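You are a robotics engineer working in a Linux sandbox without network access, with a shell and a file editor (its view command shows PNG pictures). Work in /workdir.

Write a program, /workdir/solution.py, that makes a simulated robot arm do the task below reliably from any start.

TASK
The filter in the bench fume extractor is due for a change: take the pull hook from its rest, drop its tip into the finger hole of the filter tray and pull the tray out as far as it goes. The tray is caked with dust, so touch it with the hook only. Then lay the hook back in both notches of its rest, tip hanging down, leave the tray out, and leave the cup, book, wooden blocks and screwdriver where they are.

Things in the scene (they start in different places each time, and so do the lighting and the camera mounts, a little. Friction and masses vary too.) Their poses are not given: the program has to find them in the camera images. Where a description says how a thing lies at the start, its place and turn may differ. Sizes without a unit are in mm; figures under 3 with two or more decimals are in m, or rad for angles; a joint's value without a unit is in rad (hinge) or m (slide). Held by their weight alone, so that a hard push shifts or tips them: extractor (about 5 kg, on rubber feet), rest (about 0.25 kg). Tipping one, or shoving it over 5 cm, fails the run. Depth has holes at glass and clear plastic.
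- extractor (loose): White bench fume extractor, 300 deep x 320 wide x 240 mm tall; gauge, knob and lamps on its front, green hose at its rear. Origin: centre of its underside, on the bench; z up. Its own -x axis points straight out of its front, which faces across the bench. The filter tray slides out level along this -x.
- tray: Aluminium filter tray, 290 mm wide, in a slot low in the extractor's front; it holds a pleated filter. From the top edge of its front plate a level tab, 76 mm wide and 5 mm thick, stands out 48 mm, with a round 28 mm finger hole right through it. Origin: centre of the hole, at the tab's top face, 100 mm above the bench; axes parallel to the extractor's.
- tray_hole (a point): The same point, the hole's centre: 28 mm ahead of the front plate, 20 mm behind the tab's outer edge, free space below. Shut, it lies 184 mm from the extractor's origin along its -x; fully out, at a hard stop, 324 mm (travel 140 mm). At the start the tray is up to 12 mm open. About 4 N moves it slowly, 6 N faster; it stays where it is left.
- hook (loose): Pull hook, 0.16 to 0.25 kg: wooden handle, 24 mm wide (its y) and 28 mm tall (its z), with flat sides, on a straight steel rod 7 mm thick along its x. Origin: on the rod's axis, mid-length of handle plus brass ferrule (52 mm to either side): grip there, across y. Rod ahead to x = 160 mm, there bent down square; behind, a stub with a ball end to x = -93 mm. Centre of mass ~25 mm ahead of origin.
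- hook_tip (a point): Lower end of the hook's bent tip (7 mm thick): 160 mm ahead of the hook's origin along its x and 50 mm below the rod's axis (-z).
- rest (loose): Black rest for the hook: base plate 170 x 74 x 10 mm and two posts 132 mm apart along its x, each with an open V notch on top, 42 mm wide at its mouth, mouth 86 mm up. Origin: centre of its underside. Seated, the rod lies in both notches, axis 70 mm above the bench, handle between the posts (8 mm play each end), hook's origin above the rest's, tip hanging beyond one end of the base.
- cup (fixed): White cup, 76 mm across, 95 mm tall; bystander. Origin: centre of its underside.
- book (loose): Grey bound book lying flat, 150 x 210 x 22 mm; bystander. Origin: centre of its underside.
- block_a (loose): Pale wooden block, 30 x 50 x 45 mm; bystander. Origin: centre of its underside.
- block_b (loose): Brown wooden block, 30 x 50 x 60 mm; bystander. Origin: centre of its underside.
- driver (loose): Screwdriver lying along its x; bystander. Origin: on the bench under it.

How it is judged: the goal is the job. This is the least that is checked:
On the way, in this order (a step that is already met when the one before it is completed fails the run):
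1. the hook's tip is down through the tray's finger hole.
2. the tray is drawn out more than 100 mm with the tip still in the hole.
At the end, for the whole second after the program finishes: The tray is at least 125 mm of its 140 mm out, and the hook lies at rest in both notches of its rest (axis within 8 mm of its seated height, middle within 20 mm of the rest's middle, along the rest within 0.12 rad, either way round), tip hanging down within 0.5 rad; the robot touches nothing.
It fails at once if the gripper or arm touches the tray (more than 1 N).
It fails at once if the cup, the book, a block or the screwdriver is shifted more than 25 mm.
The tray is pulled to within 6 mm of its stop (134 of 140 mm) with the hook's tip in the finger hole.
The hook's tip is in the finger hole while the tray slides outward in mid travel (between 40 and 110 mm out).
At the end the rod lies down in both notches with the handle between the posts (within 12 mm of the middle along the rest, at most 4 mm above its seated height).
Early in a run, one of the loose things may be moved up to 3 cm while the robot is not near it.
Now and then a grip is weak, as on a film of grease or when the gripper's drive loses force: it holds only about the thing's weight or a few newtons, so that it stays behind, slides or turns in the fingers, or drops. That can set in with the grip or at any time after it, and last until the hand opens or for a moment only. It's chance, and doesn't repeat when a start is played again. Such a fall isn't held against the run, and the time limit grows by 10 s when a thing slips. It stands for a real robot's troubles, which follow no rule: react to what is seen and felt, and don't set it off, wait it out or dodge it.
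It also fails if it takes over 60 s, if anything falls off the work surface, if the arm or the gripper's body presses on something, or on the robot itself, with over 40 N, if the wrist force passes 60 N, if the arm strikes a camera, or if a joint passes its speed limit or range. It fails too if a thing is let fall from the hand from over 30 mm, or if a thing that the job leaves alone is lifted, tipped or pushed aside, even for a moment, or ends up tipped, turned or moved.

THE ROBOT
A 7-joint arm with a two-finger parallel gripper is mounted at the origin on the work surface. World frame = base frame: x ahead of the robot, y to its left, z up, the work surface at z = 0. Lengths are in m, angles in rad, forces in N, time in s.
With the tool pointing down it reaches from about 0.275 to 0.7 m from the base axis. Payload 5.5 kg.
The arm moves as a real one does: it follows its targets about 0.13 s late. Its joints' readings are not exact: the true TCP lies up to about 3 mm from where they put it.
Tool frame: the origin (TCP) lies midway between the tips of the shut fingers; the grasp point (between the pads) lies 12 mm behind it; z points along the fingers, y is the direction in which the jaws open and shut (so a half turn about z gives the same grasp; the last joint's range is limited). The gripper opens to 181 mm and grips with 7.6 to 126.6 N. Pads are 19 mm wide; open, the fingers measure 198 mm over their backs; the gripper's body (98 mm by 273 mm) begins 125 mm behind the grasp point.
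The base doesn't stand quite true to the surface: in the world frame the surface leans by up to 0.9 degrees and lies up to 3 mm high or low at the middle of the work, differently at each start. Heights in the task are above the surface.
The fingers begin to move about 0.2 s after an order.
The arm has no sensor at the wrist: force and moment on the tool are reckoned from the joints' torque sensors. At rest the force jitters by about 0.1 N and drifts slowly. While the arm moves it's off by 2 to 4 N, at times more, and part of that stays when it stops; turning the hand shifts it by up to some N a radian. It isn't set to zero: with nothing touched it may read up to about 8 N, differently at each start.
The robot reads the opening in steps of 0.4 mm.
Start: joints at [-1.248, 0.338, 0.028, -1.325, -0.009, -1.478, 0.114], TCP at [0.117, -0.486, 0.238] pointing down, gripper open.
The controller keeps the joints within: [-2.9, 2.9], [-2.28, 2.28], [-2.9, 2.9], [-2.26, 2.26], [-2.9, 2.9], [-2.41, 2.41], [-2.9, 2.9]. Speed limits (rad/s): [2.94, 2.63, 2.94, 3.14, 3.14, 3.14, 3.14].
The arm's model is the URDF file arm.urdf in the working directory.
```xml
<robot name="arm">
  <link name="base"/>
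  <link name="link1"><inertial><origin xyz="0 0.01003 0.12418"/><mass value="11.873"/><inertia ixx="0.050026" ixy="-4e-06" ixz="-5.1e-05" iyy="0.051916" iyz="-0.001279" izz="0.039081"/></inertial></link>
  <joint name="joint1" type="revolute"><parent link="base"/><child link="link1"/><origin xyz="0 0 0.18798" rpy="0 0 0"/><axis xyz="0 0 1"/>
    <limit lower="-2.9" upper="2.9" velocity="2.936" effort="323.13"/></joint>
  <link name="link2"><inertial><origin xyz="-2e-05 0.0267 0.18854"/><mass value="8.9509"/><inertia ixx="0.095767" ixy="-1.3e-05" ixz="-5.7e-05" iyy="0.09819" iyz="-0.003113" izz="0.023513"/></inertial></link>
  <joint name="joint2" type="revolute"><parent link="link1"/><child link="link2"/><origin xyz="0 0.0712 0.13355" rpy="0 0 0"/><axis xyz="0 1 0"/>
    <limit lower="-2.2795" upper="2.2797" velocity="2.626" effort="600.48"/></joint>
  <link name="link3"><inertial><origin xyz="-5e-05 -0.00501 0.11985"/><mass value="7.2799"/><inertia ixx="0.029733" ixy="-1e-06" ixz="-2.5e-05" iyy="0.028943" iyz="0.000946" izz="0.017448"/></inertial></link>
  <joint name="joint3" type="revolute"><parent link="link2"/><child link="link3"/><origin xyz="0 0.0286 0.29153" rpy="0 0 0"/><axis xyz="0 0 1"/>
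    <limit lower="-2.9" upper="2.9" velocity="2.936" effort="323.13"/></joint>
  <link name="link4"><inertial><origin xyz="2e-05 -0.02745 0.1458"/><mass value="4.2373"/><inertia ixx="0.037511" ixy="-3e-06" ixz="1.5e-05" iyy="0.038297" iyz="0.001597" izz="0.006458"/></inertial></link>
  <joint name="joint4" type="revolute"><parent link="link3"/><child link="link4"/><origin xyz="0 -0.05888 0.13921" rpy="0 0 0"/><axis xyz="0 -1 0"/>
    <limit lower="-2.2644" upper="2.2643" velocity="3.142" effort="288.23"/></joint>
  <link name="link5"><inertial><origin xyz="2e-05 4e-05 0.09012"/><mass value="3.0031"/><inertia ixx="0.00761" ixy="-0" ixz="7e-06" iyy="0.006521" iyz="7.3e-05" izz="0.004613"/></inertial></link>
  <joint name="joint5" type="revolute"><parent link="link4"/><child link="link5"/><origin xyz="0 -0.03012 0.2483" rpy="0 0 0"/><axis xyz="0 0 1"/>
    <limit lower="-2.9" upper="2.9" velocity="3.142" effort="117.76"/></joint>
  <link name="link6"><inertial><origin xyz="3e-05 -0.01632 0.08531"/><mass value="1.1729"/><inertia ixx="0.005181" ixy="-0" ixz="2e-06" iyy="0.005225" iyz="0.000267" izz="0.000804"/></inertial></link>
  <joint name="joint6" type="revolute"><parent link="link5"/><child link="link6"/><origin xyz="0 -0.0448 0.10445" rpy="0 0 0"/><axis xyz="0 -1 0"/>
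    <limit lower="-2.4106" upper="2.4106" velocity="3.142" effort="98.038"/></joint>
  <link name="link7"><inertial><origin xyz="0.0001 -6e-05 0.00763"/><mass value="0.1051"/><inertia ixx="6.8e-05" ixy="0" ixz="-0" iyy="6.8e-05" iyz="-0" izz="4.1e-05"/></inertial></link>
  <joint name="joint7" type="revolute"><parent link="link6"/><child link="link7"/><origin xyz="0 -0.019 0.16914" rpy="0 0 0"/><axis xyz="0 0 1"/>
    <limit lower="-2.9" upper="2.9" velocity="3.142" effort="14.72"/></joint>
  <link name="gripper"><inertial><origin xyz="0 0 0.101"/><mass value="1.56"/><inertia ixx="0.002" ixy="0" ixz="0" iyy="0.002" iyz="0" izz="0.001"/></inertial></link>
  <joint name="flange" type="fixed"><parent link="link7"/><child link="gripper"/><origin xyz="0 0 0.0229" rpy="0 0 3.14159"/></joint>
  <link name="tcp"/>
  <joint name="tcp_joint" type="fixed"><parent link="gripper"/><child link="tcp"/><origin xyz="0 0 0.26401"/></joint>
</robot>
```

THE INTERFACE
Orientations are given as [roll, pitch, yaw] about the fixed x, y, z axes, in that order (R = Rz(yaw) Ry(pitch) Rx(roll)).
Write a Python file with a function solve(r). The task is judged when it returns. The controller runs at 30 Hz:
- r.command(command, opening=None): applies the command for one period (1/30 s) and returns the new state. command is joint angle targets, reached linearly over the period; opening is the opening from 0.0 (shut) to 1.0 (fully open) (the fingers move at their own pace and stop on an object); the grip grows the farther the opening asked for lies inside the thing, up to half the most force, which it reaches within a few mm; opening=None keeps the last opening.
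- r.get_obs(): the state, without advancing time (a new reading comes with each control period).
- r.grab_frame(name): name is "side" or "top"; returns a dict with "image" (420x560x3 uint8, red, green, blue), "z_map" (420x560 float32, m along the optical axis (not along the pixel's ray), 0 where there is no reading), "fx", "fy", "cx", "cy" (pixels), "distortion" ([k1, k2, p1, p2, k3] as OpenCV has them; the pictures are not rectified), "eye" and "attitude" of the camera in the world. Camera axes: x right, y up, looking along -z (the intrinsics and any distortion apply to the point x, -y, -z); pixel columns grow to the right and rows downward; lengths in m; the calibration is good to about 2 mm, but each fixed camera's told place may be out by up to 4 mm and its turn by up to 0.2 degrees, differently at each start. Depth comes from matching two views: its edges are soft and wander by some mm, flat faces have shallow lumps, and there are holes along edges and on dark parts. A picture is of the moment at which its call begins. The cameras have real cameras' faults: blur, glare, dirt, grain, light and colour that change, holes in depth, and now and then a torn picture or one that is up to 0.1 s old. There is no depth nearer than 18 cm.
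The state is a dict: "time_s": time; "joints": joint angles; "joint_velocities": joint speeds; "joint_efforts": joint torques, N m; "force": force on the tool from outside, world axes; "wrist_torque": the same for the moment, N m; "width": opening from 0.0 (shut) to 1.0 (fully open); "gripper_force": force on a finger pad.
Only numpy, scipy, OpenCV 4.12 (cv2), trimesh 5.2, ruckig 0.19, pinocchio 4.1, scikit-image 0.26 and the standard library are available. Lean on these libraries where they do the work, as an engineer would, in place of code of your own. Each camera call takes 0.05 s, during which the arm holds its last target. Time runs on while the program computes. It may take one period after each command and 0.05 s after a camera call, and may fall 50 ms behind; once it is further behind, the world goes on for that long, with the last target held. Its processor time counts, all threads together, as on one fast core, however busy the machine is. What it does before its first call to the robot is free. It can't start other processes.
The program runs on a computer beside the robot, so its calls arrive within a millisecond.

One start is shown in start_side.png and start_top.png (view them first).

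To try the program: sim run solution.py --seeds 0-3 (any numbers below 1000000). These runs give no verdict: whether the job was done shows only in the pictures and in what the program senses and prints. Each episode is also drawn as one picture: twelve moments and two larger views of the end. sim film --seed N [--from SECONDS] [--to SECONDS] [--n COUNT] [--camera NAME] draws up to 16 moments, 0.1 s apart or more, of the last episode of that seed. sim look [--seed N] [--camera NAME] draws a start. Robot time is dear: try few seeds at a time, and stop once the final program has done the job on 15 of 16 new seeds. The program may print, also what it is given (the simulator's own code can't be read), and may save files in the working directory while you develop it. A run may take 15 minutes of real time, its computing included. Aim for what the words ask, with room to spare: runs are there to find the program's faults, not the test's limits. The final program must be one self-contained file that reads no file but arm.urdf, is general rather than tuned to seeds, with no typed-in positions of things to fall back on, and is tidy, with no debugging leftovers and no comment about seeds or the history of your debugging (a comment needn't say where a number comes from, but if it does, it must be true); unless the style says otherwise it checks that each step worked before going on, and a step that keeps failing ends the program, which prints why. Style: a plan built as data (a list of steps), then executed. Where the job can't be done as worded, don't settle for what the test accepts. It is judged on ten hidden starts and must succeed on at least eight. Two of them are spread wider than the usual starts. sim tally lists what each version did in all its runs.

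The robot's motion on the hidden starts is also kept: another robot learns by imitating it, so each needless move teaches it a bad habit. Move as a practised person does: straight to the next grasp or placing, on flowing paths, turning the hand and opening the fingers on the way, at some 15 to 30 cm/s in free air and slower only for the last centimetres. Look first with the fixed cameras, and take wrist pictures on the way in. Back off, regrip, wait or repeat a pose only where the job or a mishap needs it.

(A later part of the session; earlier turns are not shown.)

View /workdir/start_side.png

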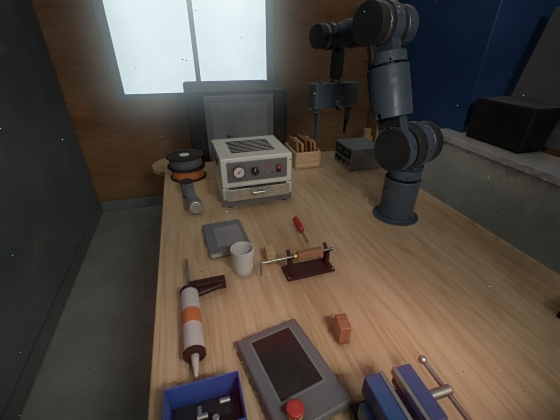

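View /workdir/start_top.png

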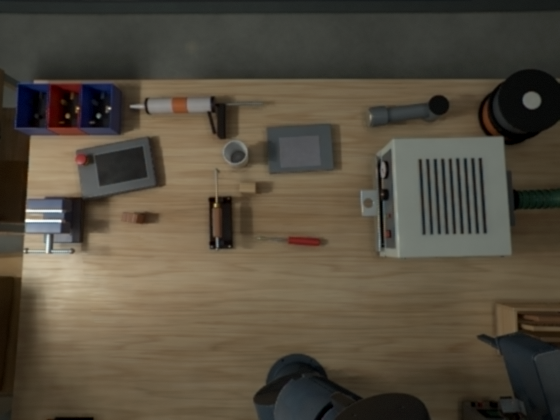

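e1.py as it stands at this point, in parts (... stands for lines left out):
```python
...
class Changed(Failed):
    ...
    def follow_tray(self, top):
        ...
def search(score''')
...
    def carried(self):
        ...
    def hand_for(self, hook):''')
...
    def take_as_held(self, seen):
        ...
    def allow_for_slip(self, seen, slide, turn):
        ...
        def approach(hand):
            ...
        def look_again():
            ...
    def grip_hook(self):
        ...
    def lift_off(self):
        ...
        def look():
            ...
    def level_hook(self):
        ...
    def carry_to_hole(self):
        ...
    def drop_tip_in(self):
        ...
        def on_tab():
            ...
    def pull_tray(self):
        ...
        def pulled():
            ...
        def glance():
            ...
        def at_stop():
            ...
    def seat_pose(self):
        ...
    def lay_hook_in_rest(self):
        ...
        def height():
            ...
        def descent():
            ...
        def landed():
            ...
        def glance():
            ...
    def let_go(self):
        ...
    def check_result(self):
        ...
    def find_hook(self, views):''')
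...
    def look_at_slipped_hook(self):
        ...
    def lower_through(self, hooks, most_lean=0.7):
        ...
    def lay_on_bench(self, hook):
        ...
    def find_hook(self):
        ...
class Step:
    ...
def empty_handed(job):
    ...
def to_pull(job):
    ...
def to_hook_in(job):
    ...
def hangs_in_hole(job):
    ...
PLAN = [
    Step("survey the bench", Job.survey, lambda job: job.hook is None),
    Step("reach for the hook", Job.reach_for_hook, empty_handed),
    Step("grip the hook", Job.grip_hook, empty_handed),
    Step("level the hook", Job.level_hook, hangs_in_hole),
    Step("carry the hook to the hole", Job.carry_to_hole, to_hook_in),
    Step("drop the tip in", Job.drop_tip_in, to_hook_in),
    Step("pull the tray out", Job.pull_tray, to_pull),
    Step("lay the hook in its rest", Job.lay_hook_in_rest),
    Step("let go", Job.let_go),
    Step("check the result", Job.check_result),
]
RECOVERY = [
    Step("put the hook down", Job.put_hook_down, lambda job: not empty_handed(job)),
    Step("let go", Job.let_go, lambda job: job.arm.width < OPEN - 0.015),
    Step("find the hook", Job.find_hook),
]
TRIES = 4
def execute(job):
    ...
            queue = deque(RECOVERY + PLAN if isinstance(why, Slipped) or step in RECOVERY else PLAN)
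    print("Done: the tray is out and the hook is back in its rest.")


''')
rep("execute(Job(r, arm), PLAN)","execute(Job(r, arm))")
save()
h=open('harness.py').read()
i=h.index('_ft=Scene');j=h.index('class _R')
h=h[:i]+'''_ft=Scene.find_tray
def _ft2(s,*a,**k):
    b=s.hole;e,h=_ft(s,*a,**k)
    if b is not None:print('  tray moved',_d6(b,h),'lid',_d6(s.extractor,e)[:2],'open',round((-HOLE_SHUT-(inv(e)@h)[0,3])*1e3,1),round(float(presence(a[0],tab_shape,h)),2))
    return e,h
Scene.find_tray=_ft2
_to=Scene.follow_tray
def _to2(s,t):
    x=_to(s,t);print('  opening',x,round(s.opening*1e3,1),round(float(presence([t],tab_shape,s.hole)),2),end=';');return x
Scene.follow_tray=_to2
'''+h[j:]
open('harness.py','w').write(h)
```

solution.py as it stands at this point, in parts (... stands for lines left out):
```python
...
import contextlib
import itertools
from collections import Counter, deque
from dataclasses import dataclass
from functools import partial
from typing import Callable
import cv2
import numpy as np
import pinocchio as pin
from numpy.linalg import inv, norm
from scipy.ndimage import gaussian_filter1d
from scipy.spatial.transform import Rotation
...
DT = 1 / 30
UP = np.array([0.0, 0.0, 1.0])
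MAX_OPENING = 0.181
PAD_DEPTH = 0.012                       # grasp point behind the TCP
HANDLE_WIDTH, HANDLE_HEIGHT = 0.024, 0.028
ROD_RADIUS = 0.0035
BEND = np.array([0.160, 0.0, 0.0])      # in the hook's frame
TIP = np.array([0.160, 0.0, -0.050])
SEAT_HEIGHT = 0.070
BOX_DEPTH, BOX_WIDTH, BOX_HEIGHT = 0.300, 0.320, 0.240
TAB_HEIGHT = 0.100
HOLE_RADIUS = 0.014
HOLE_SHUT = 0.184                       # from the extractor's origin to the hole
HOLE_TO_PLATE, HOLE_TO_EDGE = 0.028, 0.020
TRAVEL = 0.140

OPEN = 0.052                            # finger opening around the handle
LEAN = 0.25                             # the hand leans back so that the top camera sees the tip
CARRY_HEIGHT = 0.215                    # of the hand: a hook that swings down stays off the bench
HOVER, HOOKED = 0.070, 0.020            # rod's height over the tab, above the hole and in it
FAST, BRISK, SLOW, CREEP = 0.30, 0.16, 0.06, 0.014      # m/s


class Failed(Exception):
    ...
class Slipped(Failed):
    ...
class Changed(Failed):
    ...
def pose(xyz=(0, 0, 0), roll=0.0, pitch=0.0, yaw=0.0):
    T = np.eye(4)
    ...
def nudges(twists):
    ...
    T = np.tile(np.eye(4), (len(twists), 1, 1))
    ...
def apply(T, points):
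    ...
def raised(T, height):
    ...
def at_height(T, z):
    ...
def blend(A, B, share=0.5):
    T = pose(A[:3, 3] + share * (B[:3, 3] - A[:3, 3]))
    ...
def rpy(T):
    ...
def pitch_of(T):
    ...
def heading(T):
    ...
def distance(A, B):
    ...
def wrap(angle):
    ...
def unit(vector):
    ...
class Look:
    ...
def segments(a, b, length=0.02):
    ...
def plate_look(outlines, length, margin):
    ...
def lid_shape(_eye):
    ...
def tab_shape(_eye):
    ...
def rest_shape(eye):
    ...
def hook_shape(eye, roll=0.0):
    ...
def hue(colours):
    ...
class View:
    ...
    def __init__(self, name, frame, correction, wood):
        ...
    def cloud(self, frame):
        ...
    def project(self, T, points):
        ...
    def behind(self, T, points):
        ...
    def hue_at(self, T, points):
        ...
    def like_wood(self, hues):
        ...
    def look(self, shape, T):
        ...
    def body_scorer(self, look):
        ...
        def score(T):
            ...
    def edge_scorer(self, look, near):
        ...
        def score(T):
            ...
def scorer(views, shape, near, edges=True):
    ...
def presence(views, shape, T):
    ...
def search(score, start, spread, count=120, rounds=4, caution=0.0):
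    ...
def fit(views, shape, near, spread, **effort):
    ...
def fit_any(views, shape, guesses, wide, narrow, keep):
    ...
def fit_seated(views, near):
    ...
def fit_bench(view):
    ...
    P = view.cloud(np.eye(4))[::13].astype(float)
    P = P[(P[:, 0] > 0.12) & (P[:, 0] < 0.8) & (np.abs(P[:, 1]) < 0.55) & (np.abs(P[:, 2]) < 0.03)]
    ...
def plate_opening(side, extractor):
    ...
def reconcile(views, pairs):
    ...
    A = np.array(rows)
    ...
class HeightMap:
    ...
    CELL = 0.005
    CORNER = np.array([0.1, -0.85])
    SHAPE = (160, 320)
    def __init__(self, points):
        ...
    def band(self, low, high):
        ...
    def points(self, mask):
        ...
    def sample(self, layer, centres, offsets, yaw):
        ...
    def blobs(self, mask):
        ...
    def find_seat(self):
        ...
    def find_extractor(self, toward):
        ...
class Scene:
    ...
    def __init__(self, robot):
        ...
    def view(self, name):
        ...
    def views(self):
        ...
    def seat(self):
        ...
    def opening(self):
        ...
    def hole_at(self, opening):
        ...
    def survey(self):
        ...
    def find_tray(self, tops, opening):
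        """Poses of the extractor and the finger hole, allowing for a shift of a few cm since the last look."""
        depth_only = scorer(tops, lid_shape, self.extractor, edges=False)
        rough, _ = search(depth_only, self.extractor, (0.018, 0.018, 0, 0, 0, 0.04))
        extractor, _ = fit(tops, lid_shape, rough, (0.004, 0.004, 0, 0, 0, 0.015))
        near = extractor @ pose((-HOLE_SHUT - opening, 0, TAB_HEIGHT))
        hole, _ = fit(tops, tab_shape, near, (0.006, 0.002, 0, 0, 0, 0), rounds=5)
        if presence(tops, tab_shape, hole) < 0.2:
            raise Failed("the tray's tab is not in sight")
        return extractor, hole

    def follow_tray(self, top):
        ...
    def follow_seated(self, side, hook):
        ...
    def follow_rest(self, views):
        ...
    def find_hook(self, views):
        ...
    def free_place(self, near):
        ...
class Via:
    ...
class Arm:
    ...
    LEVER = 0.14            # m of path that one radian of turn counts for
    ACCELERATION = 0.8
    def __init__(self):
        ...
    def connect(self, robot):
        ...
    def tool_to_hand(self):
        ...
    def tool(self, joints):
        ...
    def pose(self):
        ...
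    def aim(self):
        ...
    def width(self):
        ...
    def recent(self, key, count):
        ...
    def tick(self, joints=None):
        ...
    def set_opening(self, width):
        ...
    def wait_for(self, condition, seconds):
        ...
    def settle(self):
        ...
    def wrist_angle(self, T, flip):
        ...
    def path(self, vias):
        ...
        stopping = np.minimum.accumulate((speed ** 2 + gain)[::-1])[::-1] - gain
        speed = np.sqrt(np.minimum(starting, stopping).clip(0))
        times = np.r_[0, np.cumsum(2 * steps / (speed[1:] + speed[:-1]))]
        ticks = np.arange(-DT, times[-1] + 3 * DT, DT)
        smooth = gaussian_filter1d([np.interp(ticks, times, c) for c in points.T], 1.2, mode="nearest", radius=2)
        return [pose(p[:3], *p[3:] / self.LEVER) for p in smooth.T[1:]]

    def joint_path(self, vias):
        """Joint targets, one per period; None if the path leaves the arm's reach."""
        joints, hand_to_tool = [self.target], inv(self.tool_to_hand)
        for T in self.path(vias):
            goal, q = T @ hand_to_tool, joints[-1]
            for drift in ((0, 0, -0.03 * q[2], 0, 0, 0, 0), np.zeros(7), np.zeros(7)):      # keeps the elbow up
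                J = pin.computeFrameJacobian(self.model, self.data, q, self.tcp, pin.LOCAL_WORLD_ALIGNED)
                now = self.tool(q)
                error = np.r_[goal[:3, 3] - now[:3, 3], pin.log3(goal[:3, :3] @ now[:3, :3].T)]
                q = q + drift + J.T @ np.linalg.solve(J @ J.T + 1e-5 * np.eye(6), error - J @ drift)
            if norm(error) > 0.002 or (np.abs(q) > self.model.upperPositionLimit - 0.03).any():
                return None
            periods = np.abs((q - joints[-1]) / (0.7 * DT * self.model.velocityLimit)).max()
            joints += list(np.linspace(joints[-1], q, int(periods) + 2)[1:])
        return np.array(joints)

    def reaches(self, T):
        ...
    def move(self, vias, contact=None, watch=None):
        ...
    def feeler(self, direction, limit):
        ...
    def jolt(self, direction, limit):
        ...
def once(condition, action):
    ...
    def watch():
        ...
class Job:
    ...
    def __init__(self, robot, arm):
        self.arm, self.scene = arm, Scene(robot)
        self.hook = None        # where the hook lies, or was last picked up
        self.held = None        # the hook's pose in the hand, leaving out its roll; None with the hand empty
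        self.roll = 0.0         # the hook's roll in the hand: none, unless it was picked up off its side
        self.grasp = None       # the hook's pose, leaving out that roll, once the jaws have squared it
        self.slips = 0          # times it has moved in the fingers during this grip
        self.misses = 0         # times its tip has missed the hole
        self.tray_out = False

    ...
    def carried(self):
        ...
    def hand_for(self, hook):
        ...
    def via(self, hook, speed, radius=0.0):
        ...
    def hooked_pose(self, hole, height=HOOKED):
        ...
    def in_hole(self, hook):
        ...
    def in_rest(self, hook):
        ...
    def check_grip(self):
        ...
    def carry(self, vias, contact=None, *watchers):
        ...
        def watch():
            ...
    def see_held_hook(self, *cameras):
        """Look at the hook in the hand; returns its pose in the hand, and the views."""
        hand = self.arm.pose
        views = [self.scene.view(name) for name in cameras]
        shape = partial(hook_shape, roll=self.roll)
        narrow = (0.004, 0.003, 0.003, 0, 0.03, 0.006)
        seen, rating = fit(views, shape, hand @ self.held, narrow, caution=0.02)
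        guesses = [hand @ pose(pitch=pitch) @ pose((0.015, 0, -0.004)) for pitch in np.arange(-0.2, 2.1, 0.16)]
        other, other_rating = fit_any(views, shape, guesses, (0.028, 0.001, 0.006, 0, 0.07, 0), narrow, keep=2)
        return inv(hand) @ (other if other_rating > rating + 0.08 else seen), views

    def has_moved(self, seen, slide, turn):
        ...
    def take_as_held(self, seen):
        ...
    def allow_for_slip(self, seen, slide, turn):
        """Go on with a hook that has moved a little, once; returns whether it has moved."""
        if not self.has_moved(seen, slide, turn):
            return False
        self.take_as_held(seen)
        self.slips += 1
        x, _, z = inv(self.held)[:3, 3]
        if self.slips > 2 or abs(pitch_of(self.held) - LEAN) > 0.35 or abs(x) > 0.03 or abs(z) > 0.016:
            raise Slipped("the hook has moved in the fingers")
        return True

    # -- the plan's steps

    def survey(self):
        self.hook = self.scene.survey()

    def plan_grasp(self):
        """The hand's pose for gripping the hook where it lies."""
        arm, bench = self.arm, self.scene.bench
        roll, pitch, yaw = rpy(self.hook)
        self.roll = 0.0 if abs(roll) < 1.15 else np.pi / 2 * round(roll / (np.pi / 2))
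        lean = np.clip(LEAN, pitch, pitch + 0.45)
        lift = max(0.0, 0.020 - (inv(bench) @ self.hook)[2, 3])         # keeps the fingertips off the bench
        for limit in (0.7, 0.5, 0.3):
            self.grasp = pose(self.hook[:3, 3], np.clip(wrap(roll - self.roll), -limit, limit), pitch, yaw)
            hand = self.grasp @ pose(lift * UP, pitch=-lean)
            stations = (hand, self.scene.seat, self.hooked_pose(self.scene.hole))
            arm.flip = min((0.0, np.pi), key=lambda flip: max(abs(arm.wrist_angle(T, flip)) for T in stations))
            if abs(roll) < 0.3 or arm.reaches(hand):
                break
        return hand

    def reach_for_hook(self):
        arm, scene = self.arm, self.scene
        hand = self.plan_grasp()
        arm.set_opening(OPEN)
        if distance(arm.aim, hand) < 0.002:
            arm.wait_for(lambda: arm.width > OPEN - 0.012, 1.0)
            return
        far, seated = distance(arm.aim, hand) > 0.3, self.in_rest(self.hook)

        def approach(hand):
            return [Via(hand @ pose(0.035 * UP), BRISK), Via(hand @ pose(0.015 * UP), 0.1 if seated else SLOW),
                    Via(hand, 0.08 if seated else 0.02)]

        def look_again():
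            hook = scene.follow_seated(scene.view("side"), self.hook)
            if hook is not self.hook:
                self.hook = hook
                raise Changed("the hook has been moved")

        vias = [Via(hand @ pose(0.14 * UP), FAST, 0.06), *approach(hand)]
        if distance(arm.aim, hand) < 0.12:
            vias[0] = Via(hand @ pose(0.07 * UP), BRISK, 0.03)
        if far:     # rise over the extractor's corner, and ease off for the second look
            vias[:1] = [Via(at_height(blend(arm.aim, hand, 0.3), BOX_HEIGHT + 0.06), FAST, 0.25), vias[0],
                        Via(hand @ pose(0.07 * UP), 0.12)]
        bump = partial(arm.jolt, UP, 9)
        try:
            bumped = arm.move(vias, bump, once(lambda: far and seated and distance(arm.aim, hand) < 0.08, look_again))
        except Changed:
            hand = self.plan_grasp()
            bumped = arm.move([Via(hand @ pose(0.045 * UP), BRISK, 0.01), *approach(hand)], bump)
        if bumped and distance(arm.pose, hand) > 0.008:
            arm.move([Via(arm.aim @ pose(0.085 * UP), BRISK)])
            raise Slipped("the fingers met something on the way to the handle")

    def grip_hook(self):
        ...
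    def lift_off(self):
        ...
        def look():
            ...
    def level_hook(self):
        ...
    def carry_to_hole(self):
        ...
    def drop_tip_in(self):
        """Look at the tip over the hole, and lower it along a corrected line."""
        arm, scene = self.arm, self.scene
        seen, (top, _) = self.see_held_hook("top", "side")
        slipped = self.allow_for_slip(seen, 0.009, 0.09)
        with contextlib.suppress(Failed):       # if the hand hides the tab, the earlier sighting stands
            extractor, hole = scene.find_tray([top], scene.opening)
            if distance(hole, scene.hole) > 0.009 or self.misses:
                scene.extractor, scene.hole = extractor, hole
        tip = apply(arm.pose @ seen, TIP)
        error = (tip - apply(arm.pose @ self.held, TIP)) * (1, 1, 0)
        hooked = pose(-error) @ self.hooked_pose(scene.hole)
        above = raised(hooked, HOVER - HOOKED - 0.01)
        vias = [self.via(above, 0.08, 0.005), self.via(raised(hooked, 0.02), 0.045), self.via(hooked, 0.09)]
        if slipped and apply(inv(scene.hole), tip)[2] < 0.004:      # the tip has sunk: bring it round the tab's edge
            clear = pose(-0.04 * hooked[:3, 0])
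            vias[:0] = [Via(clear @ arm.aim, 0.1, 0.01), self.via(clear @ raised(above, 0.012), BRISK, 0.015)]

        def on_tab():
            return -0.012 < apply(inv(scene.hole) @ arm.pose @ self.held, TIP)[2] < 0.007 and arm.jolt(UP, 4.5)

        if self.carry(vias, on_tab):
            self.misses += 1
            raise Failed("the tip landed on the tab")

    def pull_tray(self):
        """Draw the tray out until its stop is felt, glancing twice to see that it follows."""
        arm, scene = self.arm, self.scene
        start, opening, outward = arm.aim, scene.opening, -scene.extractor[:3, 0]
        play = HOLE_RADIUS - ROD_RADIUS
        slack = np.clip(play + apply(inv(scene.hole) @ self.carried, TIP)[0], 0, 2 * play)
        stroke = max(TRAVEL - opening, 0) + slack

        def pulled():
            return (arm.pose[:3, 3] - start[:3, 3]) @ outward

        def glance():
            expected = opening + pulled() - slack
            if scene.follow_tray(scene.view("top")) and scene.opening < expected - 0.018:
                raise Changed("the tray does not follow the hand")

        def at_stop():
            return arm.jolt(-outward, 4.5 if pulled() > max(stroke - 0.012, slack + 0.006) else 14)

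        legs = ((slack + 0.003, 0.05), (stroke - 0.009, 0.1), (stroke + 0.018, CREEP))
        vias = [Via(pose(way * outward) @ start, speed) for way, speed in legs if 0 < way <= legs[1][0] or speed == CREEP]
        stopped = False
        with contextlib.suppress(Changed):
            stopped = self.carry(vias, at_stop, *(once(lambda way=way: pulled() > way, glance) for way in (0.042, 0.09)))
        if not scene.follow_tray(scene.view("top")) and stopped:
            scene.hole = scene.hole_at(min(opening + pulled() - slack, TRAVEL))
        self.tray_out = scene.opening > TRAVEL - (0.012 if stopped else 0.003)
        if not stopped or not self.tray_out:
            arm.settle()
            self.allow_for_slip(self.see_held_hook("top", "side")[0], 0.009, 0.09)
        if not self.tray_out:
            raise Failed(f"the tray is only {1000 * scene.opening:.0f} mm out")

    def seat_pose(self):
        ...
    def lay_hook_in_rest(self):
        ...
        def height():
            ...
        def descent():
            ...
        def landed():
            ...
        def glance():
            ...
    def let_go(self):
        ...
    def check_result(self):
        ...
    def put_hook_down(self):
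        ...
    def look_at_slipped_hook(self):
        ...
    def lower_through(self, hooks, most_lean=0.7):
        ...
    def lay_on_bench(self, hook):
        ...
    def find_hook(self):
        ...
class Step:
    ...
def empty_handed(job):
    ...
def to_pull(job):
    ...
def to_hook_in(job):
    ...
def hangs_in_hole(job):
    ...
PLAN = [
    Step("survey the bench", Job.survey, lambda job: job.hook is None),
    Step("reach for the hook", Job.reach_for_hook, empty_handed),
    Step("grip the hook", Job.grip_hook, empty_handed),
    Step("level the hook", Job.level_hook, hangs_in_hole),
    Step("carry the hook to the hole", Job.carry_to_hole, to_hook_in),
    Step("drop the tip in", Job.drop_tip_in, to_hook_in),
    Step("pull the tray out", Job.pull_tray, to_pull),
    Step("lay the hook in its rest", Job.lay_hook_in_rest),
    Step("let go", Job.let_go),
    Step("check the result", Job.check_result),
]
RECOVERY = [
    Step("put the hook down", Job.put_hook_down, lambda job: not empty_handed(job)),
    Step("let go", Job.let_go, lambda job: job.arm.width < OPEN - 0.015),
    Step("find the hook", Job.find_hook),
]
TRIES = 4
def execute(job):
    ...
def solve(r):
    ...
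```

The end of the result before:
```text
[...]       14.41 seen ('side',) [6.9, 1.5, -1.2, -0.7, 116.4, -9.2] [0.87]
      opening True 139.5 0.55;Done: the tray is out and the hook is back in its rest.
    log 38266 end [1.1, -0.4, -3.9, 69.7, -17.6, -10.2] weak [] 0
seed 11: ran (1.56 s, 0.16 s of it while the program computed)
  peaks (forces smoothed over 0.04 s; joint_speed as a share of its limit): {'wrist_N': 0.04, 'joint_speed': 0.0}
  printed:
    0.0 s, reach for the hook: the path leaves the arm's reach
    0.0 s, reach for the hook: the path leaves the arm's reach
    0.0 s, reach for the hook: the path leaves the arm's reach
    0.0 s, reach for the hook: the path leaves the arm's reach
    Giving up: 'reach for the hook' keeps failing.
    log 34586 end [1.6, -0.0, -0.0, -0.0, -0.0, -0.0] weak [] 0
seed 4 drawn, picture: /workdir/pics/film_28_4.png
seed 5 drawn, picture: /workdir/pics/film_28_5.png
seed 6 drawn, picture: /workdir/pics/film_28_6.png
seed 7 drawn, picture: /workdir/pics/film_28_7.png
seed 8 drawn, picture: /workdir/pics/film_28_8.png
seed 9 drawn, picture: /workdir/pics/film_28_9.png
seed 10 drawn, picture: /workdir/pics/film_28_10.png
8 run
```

```bash
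cd /workdir; cat > a3.py <<'E'
exec(open('an.py').read())
L=pickle.load(open('logs/34586.pkl','rb'));sc=L['scene'];print(sc['rest'][:3,3]*1e3,rpy(sc['rest'])*1e3)
class R:
    def get_obs(s): return dict(joints=np.array([-1.248,.338,.028,-1.325,-.009,-1.478,.114]))
arm.connect(R());hand=sc['rest']@pose((0,0,.07),pitch=-.25)
arm.model.upperPositionLimit=arm.model.upperPositionLimit+1
J=arm.joint_path([Via(at_height(blend(arm.aim,hand,.3),.3),FAST,.25),Via(hand@pose(.14*UP),FAST,.06),Via(hand,.1)])
np.set_printoptions(precision=2);print(J[::8] if J is not None else None)
L=pickle.load(open('logs/38266.pkl','rb'))
tag,i,n,T,E,hand,_=L['fits'][1];V=[mk(L,i),mk(L,i+1)]
for nm,X in(('exp',fit(V,hook_shape,E,(0.004, 0.003, 0.003, 0, 0.03, 0.006),caution=.02)[0]),('got',T)):
    print(nm,d6(E,X),[(v.edge_scorer(v.look(hook_shape,X),X)(X),v.body_scorer(v.look(hook_shape,X))(X)) for v in V])
cv2.imwrite('b.png',np.hstack([draw(v,it,E@pose((.04,0,0)),90,5) for v in V for it in ([],[(hook_shape,E,(0,0,255)),(hook_shape,T,(0,255,0))])]))
E
python3 a3.py
```

View /workdir/b.png

```text
[368.  260.3  -6.1] [-4.3 -5.5 86.6]
[[-1.25  0.34  0.03 -1.32 -0.01 -1.48  0.11]
 [-1.22  0.29  0.02 -1.38 -0.   -1.46  0.1 ]
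 [-1.13  0.14  0.02 -1.54  0.01 -1.43  0.06]
 [-1.01 -0.03  0.04 -1.7   0.02 -1.42  0.06]
 [-0.9  -0.19  0.09 -1.83  0.04 -1.42  0.09]
 [-0.78 -0.33  0.18 -1.95  0.07 -1.42  0.14]
 [-0.66 -0.45  0.3  -2.04  0.12 -1.4   0.22]
 [-0.54 -0.53  0.44 -2.12  0.19 -1.36  0.31]
 [-0.42 -0.56  0.6  -2.16  0.25 -1.29  0.41]
 [-0.32 -0.54  0.77 -2.18  0.28 -1.19  0.51]
 [-0.25 -0.47  0.94 -2.18  0.25 -1.09  0.62]
 [-0.21 -0.36  1.1  -2.2   0.17 -0.95  0.74]
 [-0.17 -0.26  1.17 -2.27  0.05 -0.82  0.89]
 [-0.11 -0.17  1.15 -2.32 -0.09 -0.75  1.02]
 [-0.03 -0.07  1.09 -2.37 -0.25 -0.68  1.16]
 [ 0.07  0.03  0.98 -2.4  -0.41 -0.63  1.29]]
exp [-0.24  0.94 -2.31 -0.    9.75 -0.78] [(array([0.66], dtype=float32), array([0.34])), (array([0.47], dtype=float32), array([0.57]))]
got [  -7.69    0.99   -1.59    0.93 -104.45  -12.15] [(array([0.66], dtype=float32), array([0.3])), (array([0.59], dtype=float32), array([0.74]))]
```

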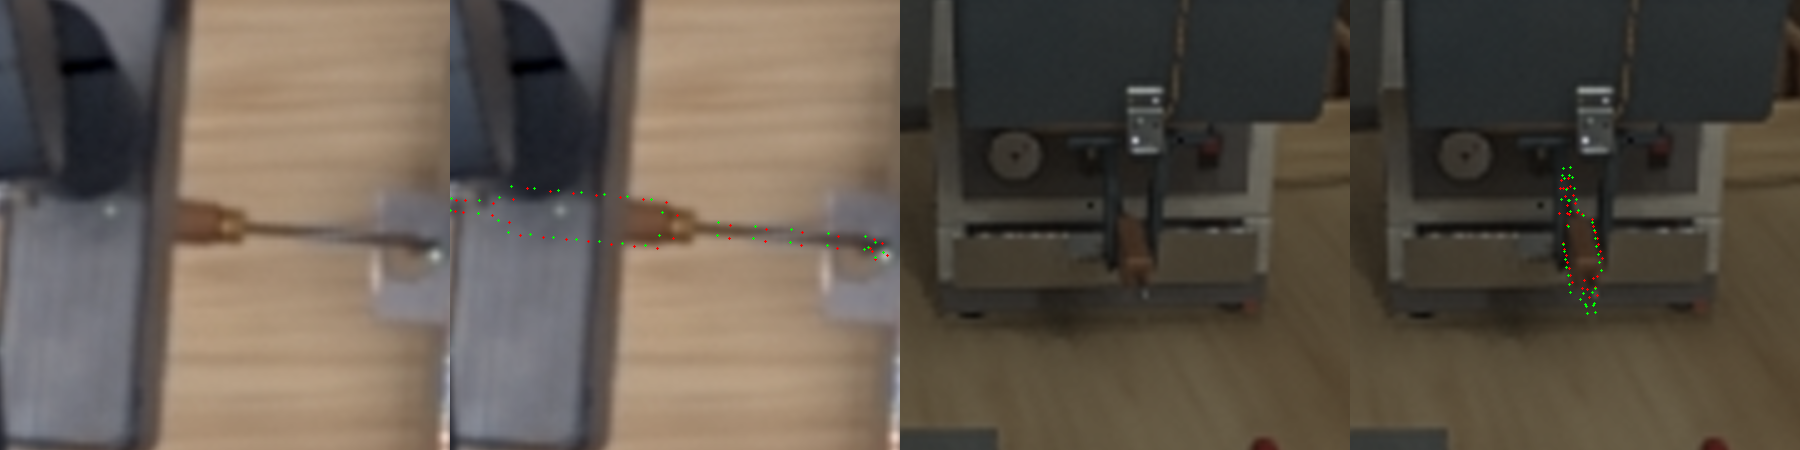

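```bash
cd /workdir; cat > e2.py <<'E'
exec(open('ed.py').read())
between("            for drift in ((0, 0, -0.03","            if norm(error) > 0.002",'''            elbow = np.eye(7)[2]        # the spare joint is eased to zero, which keeps the elbow up
            swivel = 0.95 * q[2]
            for _ in range(3):
                J = np.r_[pin.computeFrameJacobian(self.model, self.data, q, self.tcp, pin.LOCAL_WORLD_ALIGNED), [elbow]]
                now = self.tool(q)
                error = np.r_[goal[:3, 3] - now[:3, 3], pin.log3(goal[:3, :3] @ now[:3, :3].T), swivel - q[2]]
                q = q + J.T @ np.linalg.solve(J @ J.T + 1e-6 * np.eye(7), error)
''')
rep('''            vias[:1] = [Via(at_height(blend(arm.aim, hand, 0.3), BOX_HEIGHT + 0.06), FAST, 0.25), vias[0],
                        Via(hand @ pose(0.07 * UP), 0.12)]''','''            crest = at_height(blend(arm.aim, hand, 0.45), BOX_HEIGHT + 0.09)
            crest[:2, 3] *= max(1, 0.36 / norm(crest[:2, 3]))
            vias[:1] = [Via(crest, FAST, 0.3), vias[0], Via(hand @ pose(0.07 * UP), 0.12)]''')
rep("# rise over the extractor's corner, and ease off for the second look","# swing round the base and over the extractor's corner, and ease off for the second look")
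rep('''        near = extractor @ pose((-HOLE_SHUT - opening''','''        x, y, z = tops[0].cloud(extractor).T        # the lid's rounded rim places it less well than the front face
        front = (np.abs(x + BOX_DEPTH / 2) < 0.02) & (np.abs(y) < 0.13) & ((np.abs(z - 0.128) < 0.012) | (np.abs(z - 0.215) < 0.01))
        if front.sum() > 30:
            extractor = extractor @ pose((np.median(x[front]) + BOX_DEPTH / 2, 0, 0))
        near = extractor @ pose((-HOLE_SHUT - opening''')
rep("        guesses = [hand @ pose(pitch=pitch) @ pose((0.015, 0, -0.004)) for pitch in np.arange(-0.2, 2.1, 0.16)]\n",
"        lowest = -0.2 if self.misses else LEAN       # only a push from below turns the tip up\n        guesses = [hand @ pose(pitch=pitch) @ pose((0.015, 0, -0.004)) for pitch in np.arange(lowest, 2.1, 0.16)]\n")
rep("other_rating > rating + 0.08","other_rating > rating + 0.14")
save()
h=open('harness.py').read()
h+='''
import os as _os
_F=open('/workdir/fault.txt').read().split() if _os.path.exists('/workdir/fault.txt') else []
if _F:
    _S=dict(on=None,n=0,done=False)
    def fault(o):
        # fault.txt: step-prefix delay ticks(-1: until opened) opening_mm
        if _S['done'] or 'job' not in _J: return o
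        t=_J['job'].arm.state['time_s']
        if _S['on'] is None and _J['step'].startswith(_F[0]) and t-_J['t0']>=float(_F[1]): _S['on']=t;print('FAULT',t)
        if _S['on'] is None: return o
        _S['n']+=1
        if (o or 0)>.1 or _S['n']>int(_F[2])>=0: _S['done']=True; return o
        return float(_F[3])/181
'''
open('harness.py','w').write(h)
E
python3 e2.py; cat > a4.py <<'E'
exec(open('an.py').read())
q0=np.array([-1.248,.338,.028,-1.325,-.009,-1.478,.114])
class R:
    def __init__(s): s.q=q0;s.n=0;s.v=0;s.rmin=9
    def get_obs(s): return dict(joints=s.q,force=np.zeros(3),width=24/181,gripper_force=63,joint_velocities=np.zeros(7),time_s=s.n/30)
    def command(s,q,o): s.v=max(s.v,(abs(q-s.q)*30/arm.model.velocityLimit).max());s.q=q;s.n+=1;return s.get_obs()
rng=np.random.default_rng(1);U=rng.uniform;bad=0;res=[]
for i in range(150):
    r=R();a=Arm();a.connect(r);j=Job(r,a);sc=j.scene;sc.bench=np.eye(4)
    sc.rest=pose((U(.3,.6),U(.14,.48),0),yaw=U(-.5,.5));sc.extractor=pose((U(.38,.65),U(-.56,-.27),0),yaw=U(-.35,.35)-np.pi/2);sc.hole=sc.extractor@pose((-.19,0,.1));j.hook=sc.seat
    sc.view=lambda n:None;sc.follow_seated=lambda v,h:h;sc.find_tray=lambda *x:(sc.extractor,sc.hole);sc.follow_tray=lambda v:False
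    j.see_held_hook=lambda *c:(j.held,[None,None])
    for st in PLAN[1:8]:
        try:
            if st.needed(j): st.action(j)
        except Failed as e:
            if 'only' in str(e): sc.hole=sc.hole_at(.16);j.tray_out=True;continue
            bad+=1;print(st.name,e,sc.rest[:2,3]*1e3,heading(sc.rest)*1e3//1,sc.hole[:2,3]*1e3,heading(sc.hole)*1e3//1,a.flip);break
    else: res.append((r.n/30,r.v))
print(bad,np.percentile(res,[0,50,100],axis=0)*10)
import glob
for f in glob.glob('logs/*.pkl'):
    L=pickle.load(open(f,'rb'))
    if not isinstance(L['scene'],dict) or len(L['frames'])<10: continue
    sc=Scene(None);sc.extractor=L['scene']['extractor'];o=[]
    for i,op in ((3,.006),(4,.006),(-2,.14)):
        v=mk(L,i%len(L['frames']))
        if v.name=='top':
            try: e,h=sc.find_tray([v],op);o.append(-184-1e3*(inv(e)@h)[0,3])
            except Failed: o.append(np.nan)
    print(f,np.array(o))
E
python3 a4.py
```

```text
pull the tray out the path leaves the arm's reach [361.  229.2] 250.0 [ 393. -240.] -1235.0 0.0
pull the tray out the path leaves the arm's reach [588.5 386.4] 41.0 [ 393.4 -333.6] -1242.0 0.0
drop the tip in the path leaves the arm's reach [311.9 319.7] -41.0 [ 350.4 -189.8] -1324.0 0.0
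reach for the hook the path leaves the arm's reach [357.4 167.7] 355.0 [ 616.3 -115.8] -1591.0 0.0
reach for the hook the path leaves the arm's reach [382.2 142.4] 145.0 [ 603.3 -129.9] -1724.0 0.0
drop the tip in the path leaves the arm's reach [568.4 283.7] 89.0 [ 331.7 -182.8] -1278.0 0.0
reach for the hook the path leaves the arm's reach [332.9 209.1] -217.0 [ 454.6 -279.5] -1518.0 0.0
pull the tray out the path leaves the arm's reach [451.8 406.9] -205.0 [ 633.8 -223.3] -1817.0 0.0
reach for the hook the path leaves the arm's reach [338.3 215.7] 62.0 [ 470.7 -140.9] -1498.0 0.0
reach for the hook the path leaves the arm's reach [310.2 203.5] 174.0 [ 474.9 -333.5] -1255.0 0.0
lay the hook in its rest the path leaves the arm's reach [346.3 313.5] -356.0 [ 660.8 -147.1] -1827.0 0.0
reach for the hook the path leaves the arm's reach [313.8 199.4] -309.0 [ 465.2 -248.9] -1251.0 0.0
carry the hook to the hole the path leaves the arm's reach [586.2 410.8] 171.0 [ 670.5 -108.3] -1905.0 0.0
reach for the hook the path leaves the arm's reach [386.5 173.2] 240.0 [ 616.6 -204.1] -1897.0 0.0
carry the hook to the hole the path leaves the arm's reach [364.9 281. ] -37.0 [ 681.3 -288.7] -1906.0 0.0
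pull the tray out the path leaves the arm's reach [547.9 161. ] -408.0 [ 661.6 -152.7] -1685.0 0.0
carry the hook to the hole the path leaves the arm's reach [339.7 271.5] -161.0 [ 670.9 -256.6] -1864.0 0.0
drop the tip in the path leaves the arm's reach [501.1 375.6] -337.0 [ 325.8 -360.9] -1246.0 0.0
reach for the hook the path leaves the arm's reach [319.6 157.7] -289.0 [482.  -96.1] -1919.0 0.0
lay the hook in its rest the path leaves the arm's reach [363.9 404.7] -223.0 [673.5 -69.8] -1709.0 0.0
pull the tray out the path leaves the arm's reach [352.3 305. ] -124.0 [ 608.7 -235.3] -1895.0 0.0
pull the tray out the path leaves the arm's reach [443.  357.4] -116.0 [ 673.1 -254.1] -1711.0 0.0
reach for the hook the path leaves the arm's reach [327.5 211.4] 491.0 [ 635.1 -127.6] -1887.0 0.0
carry the hook to the hole the path leaves the arm's reach [514.8 329.2] -77.0 [ 664.6 -125.4] -1767.0 0.0
pull the tray out the path leaves the arm's reach [567.5 282.5] -236.0 [ 348.3 -289.9] -1375.0 0.0
reach for the hook the path leaves the arm's reach [306.1 196.1] -190.0 [ 473.4 -271.5] -1303.0 0.0
carry the hook to the hole the path leaves the arm's reach [362.2 331. ] 277.0 [ 678.9 -122.8] -1826.0 0.0
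pull the tray out the path leaves the arm's reach [537.5 369.6] -79.0 [ 353.9 -324.2] -1397.0 0.0
pull the tray out the path leaves the arm's reach [325.2 246.3] -245.0 [ 635.6 -273.8] -1860.0 0.0
lay the hook in its rest the path leaves the arm's reach [424.1 373.5] -171.0 [631.8 -16.2] -1830.0 0.0
reach for the hook the path leaves the arm's reach [352.7 164.1] -426.0 [ 354.6 -349.1] -1337.0 0.0
reach for the hook the path leaves the arm's reach [371.  151.9] 270.0 [ 681.  -309.7] -1807.0 0.0
pull the tray out the path leaves the arm's reach [558.5 453.4] 435.0 [ 599.7 -234.2] -1895.0 0.0
pull the tray out the path leaves the arm's reach [430.9 414.4] -266.0 [ 648.9 -167.7] -1781.0 0.0
pull the tray out the path leaves the arm's reach [429.2 234.8] 151.0 [ 663.9 -138.9] -1722.0 0.0
carry the hook to the hole the path leaves the arm's reach [429.8 232.9] -157.0 [ 702.8 -100.8] -1863.0 0.0
drop the tip in the path leaves the arm's reach [394.6 384.7] -465.0 [ 341.2 -363.3] -1313.0 0.0
reach for the hook the path leaves the arm's reach [323.4 187. ] 250.0 [ 527.4 -321.2] -1343.0 0.0
carry the hook to the hole the path leaves the arm's reach [513.5 436.5] -229.0 [ 619.1 -111. ] -1890.0 0.0
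carry the hook to the hole the path leaves the arm's reach [344.1 471. ] -235.0 [ 683.  -118.1] -1905.0 0.0
reach for the hook the path leaves the arm's reach [302.9 251.2] 431.0 [ 546.5 -263.7] -1321.0 0.0
carry the hook to the hole the path leaves the arm's reach [450.8 166.3] 433.0 [ 695.4 -238.2] -1884.0 0.0
pull the tray out the path leaves the arm's reach [332.3 389.9] -159.0 [ 350.1 -335.6] -1357.0 0.0
reach for the hook the path leaves the arm's reach [312.5 176.8] 18.0 [ 416.2 -289.9] -1402.0 0.0
pull the tray out the path leaves the arm's reach [556.4 433.1] -130.0 [ 617.6 -128.5] -1816.0 0.0
pull the tray out the path leaves the arm's reach [441.4 373.9] -162.0 [ 656.1 -122.4] -1707.0 0.0
carry the hook to the hole the path leaves the arm's reach [468. 371.] -181.0 [ 659.1 -257.7] -1818.0 0.0
47 [[140.7   3.2]
 [156.3   4.1]
 [177.    7. ]]
logs/45602.pkl [  2.9   2.8 138.6]
logs/28957.pkl [  9.1   9.6 138.5]
logs/38266.pkl [  8.5   8.2 139.4]
logs/37082.pkl [  0.3   0.4 139.4]
logs/35977.pkl [  9.2  10.5 139.9]
logs/38967.pkl [  7.4   7.4 136.6]
logs/7213.pkl [  2.8  -1.9 139.1]
logs/55344.pkl [  8.5   9.3 136.5]
logs/33618.pkl [ -4.3  -5.4 134.8]
logs/23311.pkl [  6.    6.1 139.2]
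logs/57719.pkl [  7.    6.1 138.2]
```

```bash
cd /workdir; cat > e3.py <<'E'
exec(open('ed.py').read())
between("    def joint_path(","    def move(",'''    def joints_for(self, T, q, rounds):
        """Joints near q that put the hand at T, or None. The spare joint is eased to zero, which keeps the elbow up."""
        goal, swivel = T @ inv(self.tool_to_hand), 0.95 * q[2]
        for _ in range(rounds):
            J = np.r_[pin.computeFrameJacobian(self.model, self.data, q, self.tcp, pin.LOCAL_WORLD_ALIGNED), np.eye(7)[2:3]]
            now = self.tool(q)
            error = np.r_[goal[:3, 3] - now[:3, 3], pin.log3(goal[:3, :3] @ now[:3, :3].T), swivel - q[2]]
            q = q + (J.T @ np.linalg.solve(J @ J.T + 1e-6 * np.eye(7), error)).clip(-0.4, 0.4)
        return q if norm(error) < 0.002 and (np.abs(q) < self.model.upperPositionLimit - 0.03).all() else None

    def reaches(self, T):
        """Whether the hand can be put at T, with the elbow neither nearly folded nor nearly stretched."""
        guess = np.array([np.arctan2(T[1, 3], T[0, 3]), 0.4, 0, -1.5, 0, -1.2, self.wrist_angle(T, self.flip)])
        q = self.joints_for(T, guess, 10)
        return q is not None and -2.2 < q[3] < -0.45

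    def joint_path(self, vias):
        """Joint targets, one per period; None if the path leaves the arm's reach."""
        joints = [self.target]
        for T in self.path(vias):
            q = self.joints_for(T, joints[-1], 3)
            if q is None:
                return None
            periods = np.abs((q - joints[-1]) / (0.7 * DT * self.model.velocityLimit)).max()
            joints += list(np.linspace(joints[-1], q, int(periods) + 2)[1:])
        return np.array(joints)

''')
between("    def plan_grasp(","    def reach_for_hook",'''    def plan_grasp(self):
        """The hand's pose for gripping the hook where it lies, leaning as far as the rest of the job allows."""
        arm, scene = self.arm, self.scene
        roll, pitch, yaw = rpy(self.hook)
        self.roll = 0.0 if abs(roll) < 1.15 else np.pi / 2 * round(roll / (np.pi / 2))
        lift = max(0.0, 0.020 - (inv(scene.bench) @ self.hook)[2, 3])       # keeps the fingertips off the bench
        stations = [scene.seat, at_height(scene.seat, CARRY_HEIGHT)]
        if not self.tray_out:
            stations += [at_height(self.hooked_pose(scene.hole_at(opening)), z)
                         for opening in (-0.02, TRAVEL + 0.04) for z in (TAB_HEIGHT, CARRY_HEIGHT)]
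        arm.flip = min((0.0, np.pi), key=lambda flip: max(abs(arm.wrist_angle(T, flip)) for T in [self.hook, *stations]))
        options = []
        for limit, lean in itertools.product((0.7, 0.5, 0.3), LEANS):
            grasp = pose(self.hook[:3, 3], np.clip(wrap(roll - self.roll), -limit, limit), pitch, yaw)
            lean = np.clip(lean, pitch - 0.3, pitch + 0.45)
            hand = grasp @ pose(lift * UP, pitch=-lean)
            faults = (10 * sum(not arm.reaches(T) for T in (hand, hand @ pose(0.14 * UP)))
                      + sum(not arm.reaches(T @ pose(pitch=-lean)) for T in stations))
            options.append((faults, grasp, lean, hand))
            if not faults:
                break
        _, self.grasp, self.lean, hand = min(options, key=lambda option: option[0])
        return hand

''')
rep("LEAN = 0.25                             # the hand leans back so that the top camera sees the tip",
    "LEANS = (0.25, 0.15, 0.05, -0.05, -0.15)    # of the hand, best first: leaning back shows the tip to the top camera")
rep("lowest = -0.2 if self.misses else LEAN  ","lowest = self.lean - 0.45 * bool(self.misses)")
rep("abs(pitch_of(self.held) - LEAN)","abs(pitch_of(self.held) - self.lean)")
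rep("        self.slips = 0          # times","        self.lean = 0.0         # of the hand against the hook, as gripped\n        self.tip_error = np.zeros(3)    # where the cameras saw the tip over the hole, less where the joints put it\n        self.slips = 0          # times")
rep('''        error = (tip - apply(arm.pose @ self.held, TIP)) * (1, 1, 0)
        hooked = pose(-error) @''','''        self.tip_error = (tip - apply(arm.pose @ self.held, TIP)) * (1, 1, 0)
        hooked = pose(-self.tip_error) @''')
rep("np.clip(play + apply(inv(scene.hole) @ self.carried, TIP)[0], 0, 2 * play)","np.clip(play + apply(inv(scene.hole) @ pose(self.tip_error) @ self.carried, TIP)[0], 0, 2 * play)")
rep("        stroke = max(TRAVEL - opening, 0) + slack","        stroke = np.clip(TRAVEL - opening, 0, TRAVEL) + slack")
between("        legs = ((slack","        stopped = False",'''        legs = ((min(slack + 0.003, stroke - 0.013), 0.05), (stroke - 0.013, 0.11), (stroke - 0.006, 0.04), (stroke + 0.018, CREEP))
        vias = [Via(pose(max(way, 0) * outward) @ start, speed) for way, speed in legs]
''')
rep("pulled() > max(stroke - 0.012, slack + 0.006)","pulled() > max(stroke - 0.015, slack + 0.006)")
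rep('''        return extractor, hole
''','''        beyond_shut = max(0.0, (inv(extractor) @ hole)[0, 3] + HOLE_SHUT)
        return extractor @ pose((beyond_shut, 0, 0)), hole
''')
save()
E
python3 e3.py; sed -i '/^import glob/,$d' a4.py; sed -i 's/U(.38,.65)/U(.38,.62)/' a4.py; python3 a4.py; cat solution.py harness.py > dev.py
echo "carry 1.2 -1 23.6" > fault.txt; sim run dev.py --seeds 11; echo "carry 1.2 3 25" > fault.txt; sim run dev.py --seeds 10
```

```text
pull the tray out the path leaves the arm's reach [588.5 386.4] 41.0 [ 385.1 -333.6] -1242.0 0.0
carry the hook to the hole the path leaves the arm's reach [586.2 410.8] 171.0 [ 645.1 -108.3] -1905.0 0.0
carry the hook to the hole the path leaves the arm's reach [364.9 281. ] -37.0 [ 654.7 -288.7] -1906.0 0.0
pull the tray out the path leaves the arm's reach [501.1 375.6] -337.0 [ 325.  -360.9] -1246.0 0.0
carry the hook to the hole the path leaves the arm's reach [429.8 232.9] -157.0 [ 673.  -100.8] -1863.0 0.0
pull the tray out the path leaves the arm's reach [513.5 436.5] -229.0 [ 599.1 -111. ] -1890.0 0.0
pull the tray out the path leaves the arm's reach [344.1 471. ] -235.0 [ 656.3 -118.1] -1905.0 3.141592653589793
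carry the hook to the hole the path leaves the arm's reach [450.8 166.3] 433.0 [ 666.8 -238.2] -1884.0 0.0
pull the tray out the path leaves the arm's reach [556.4 433.1] -130.0 [ 596.3 -128.5] -1816.0 0.0
9 [[138.7   2.8]
 [154.7   4. ]
 [174.7   7. ]]
seed 11: ran (17.69 s, 0.09 s of it while the program computed)
  peaks (forces smoothed over 0.04 s; joint_speed as a share of its limit): {'wrist_N': 12.05, 'joint_speed': 0.4}
  printed:
      tray moved [-25.2, -10.3, -0.0, -0.0, -0.0, 1.3] lid [-24.5, -9.5] open 10.1 0.52
      5.34 seen ('side',) [-0.7, 0.1, -1.9, 0.0, 6.8, 0.1] [0.77]
    FAULT 6.125
      7.89 seen ('top', 'side') [-2.6, 0.8, -2.4, 0.0, 9.5, -0.2] [0.45, 0.61]
      tray moved [6.8, -0.3, 0.0, -0.0, 0.0, -4.5] lid [0.1, 0.2] open 3.5 0.48
      opening True 47.9 0.54;  opening True 87.1 0.47;  opening True 138.6 0.59;  13.57 seen ('side',) [-2.9, 0.1, 0.0, 0.0, 9.5, -2.7] [0.73]
      opening True 141.3 0.53;Done: the tray is out and the hook is back in its rest.
    log 34586 end [0.6, 0.7, -3.1, -24.1, -20.3, -0.6] weak [] 0
seed 11 drawn, picture: /workdir/pics/film_29_11.png
1 run
seed 10: stopped at 13.93 s: the force at the wrist passed 60 N (13.93 s, 0.7 s of it while the program computed)
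  peaks (forces smoothed over 0.04 s; joint_speed as a share of its limit): {'wrist_N': 72.31, 'joint_speed': 0.44}
  printed:
      tray moved [20.2, 7.1, 0.0, -0.0, -0.0, 2.3] lid [19.3, 8.8] open 8.1 0.54
      5.43 seen ('side',) [0.8, 2.0, -3.1, 0.0, -5.2, -0.4] [0.79]
    FAULT 6.2167
    7.0 s, carry the hook to the hole: the handle has left the fingers
      find None
      find (array([0.511, 0.104, 0.011]), array([ 1.14,  0.03, -0.95]), [0.79, 0.87])
      opening True 9.7 0.55;log 38266 end [-30.4, -139.0, -60.4, 1027.7, -638.2, -1020.5] weak [] 0
seed 10 drawn, picture: /workdir/pics/film_30_10.png
1 run
```

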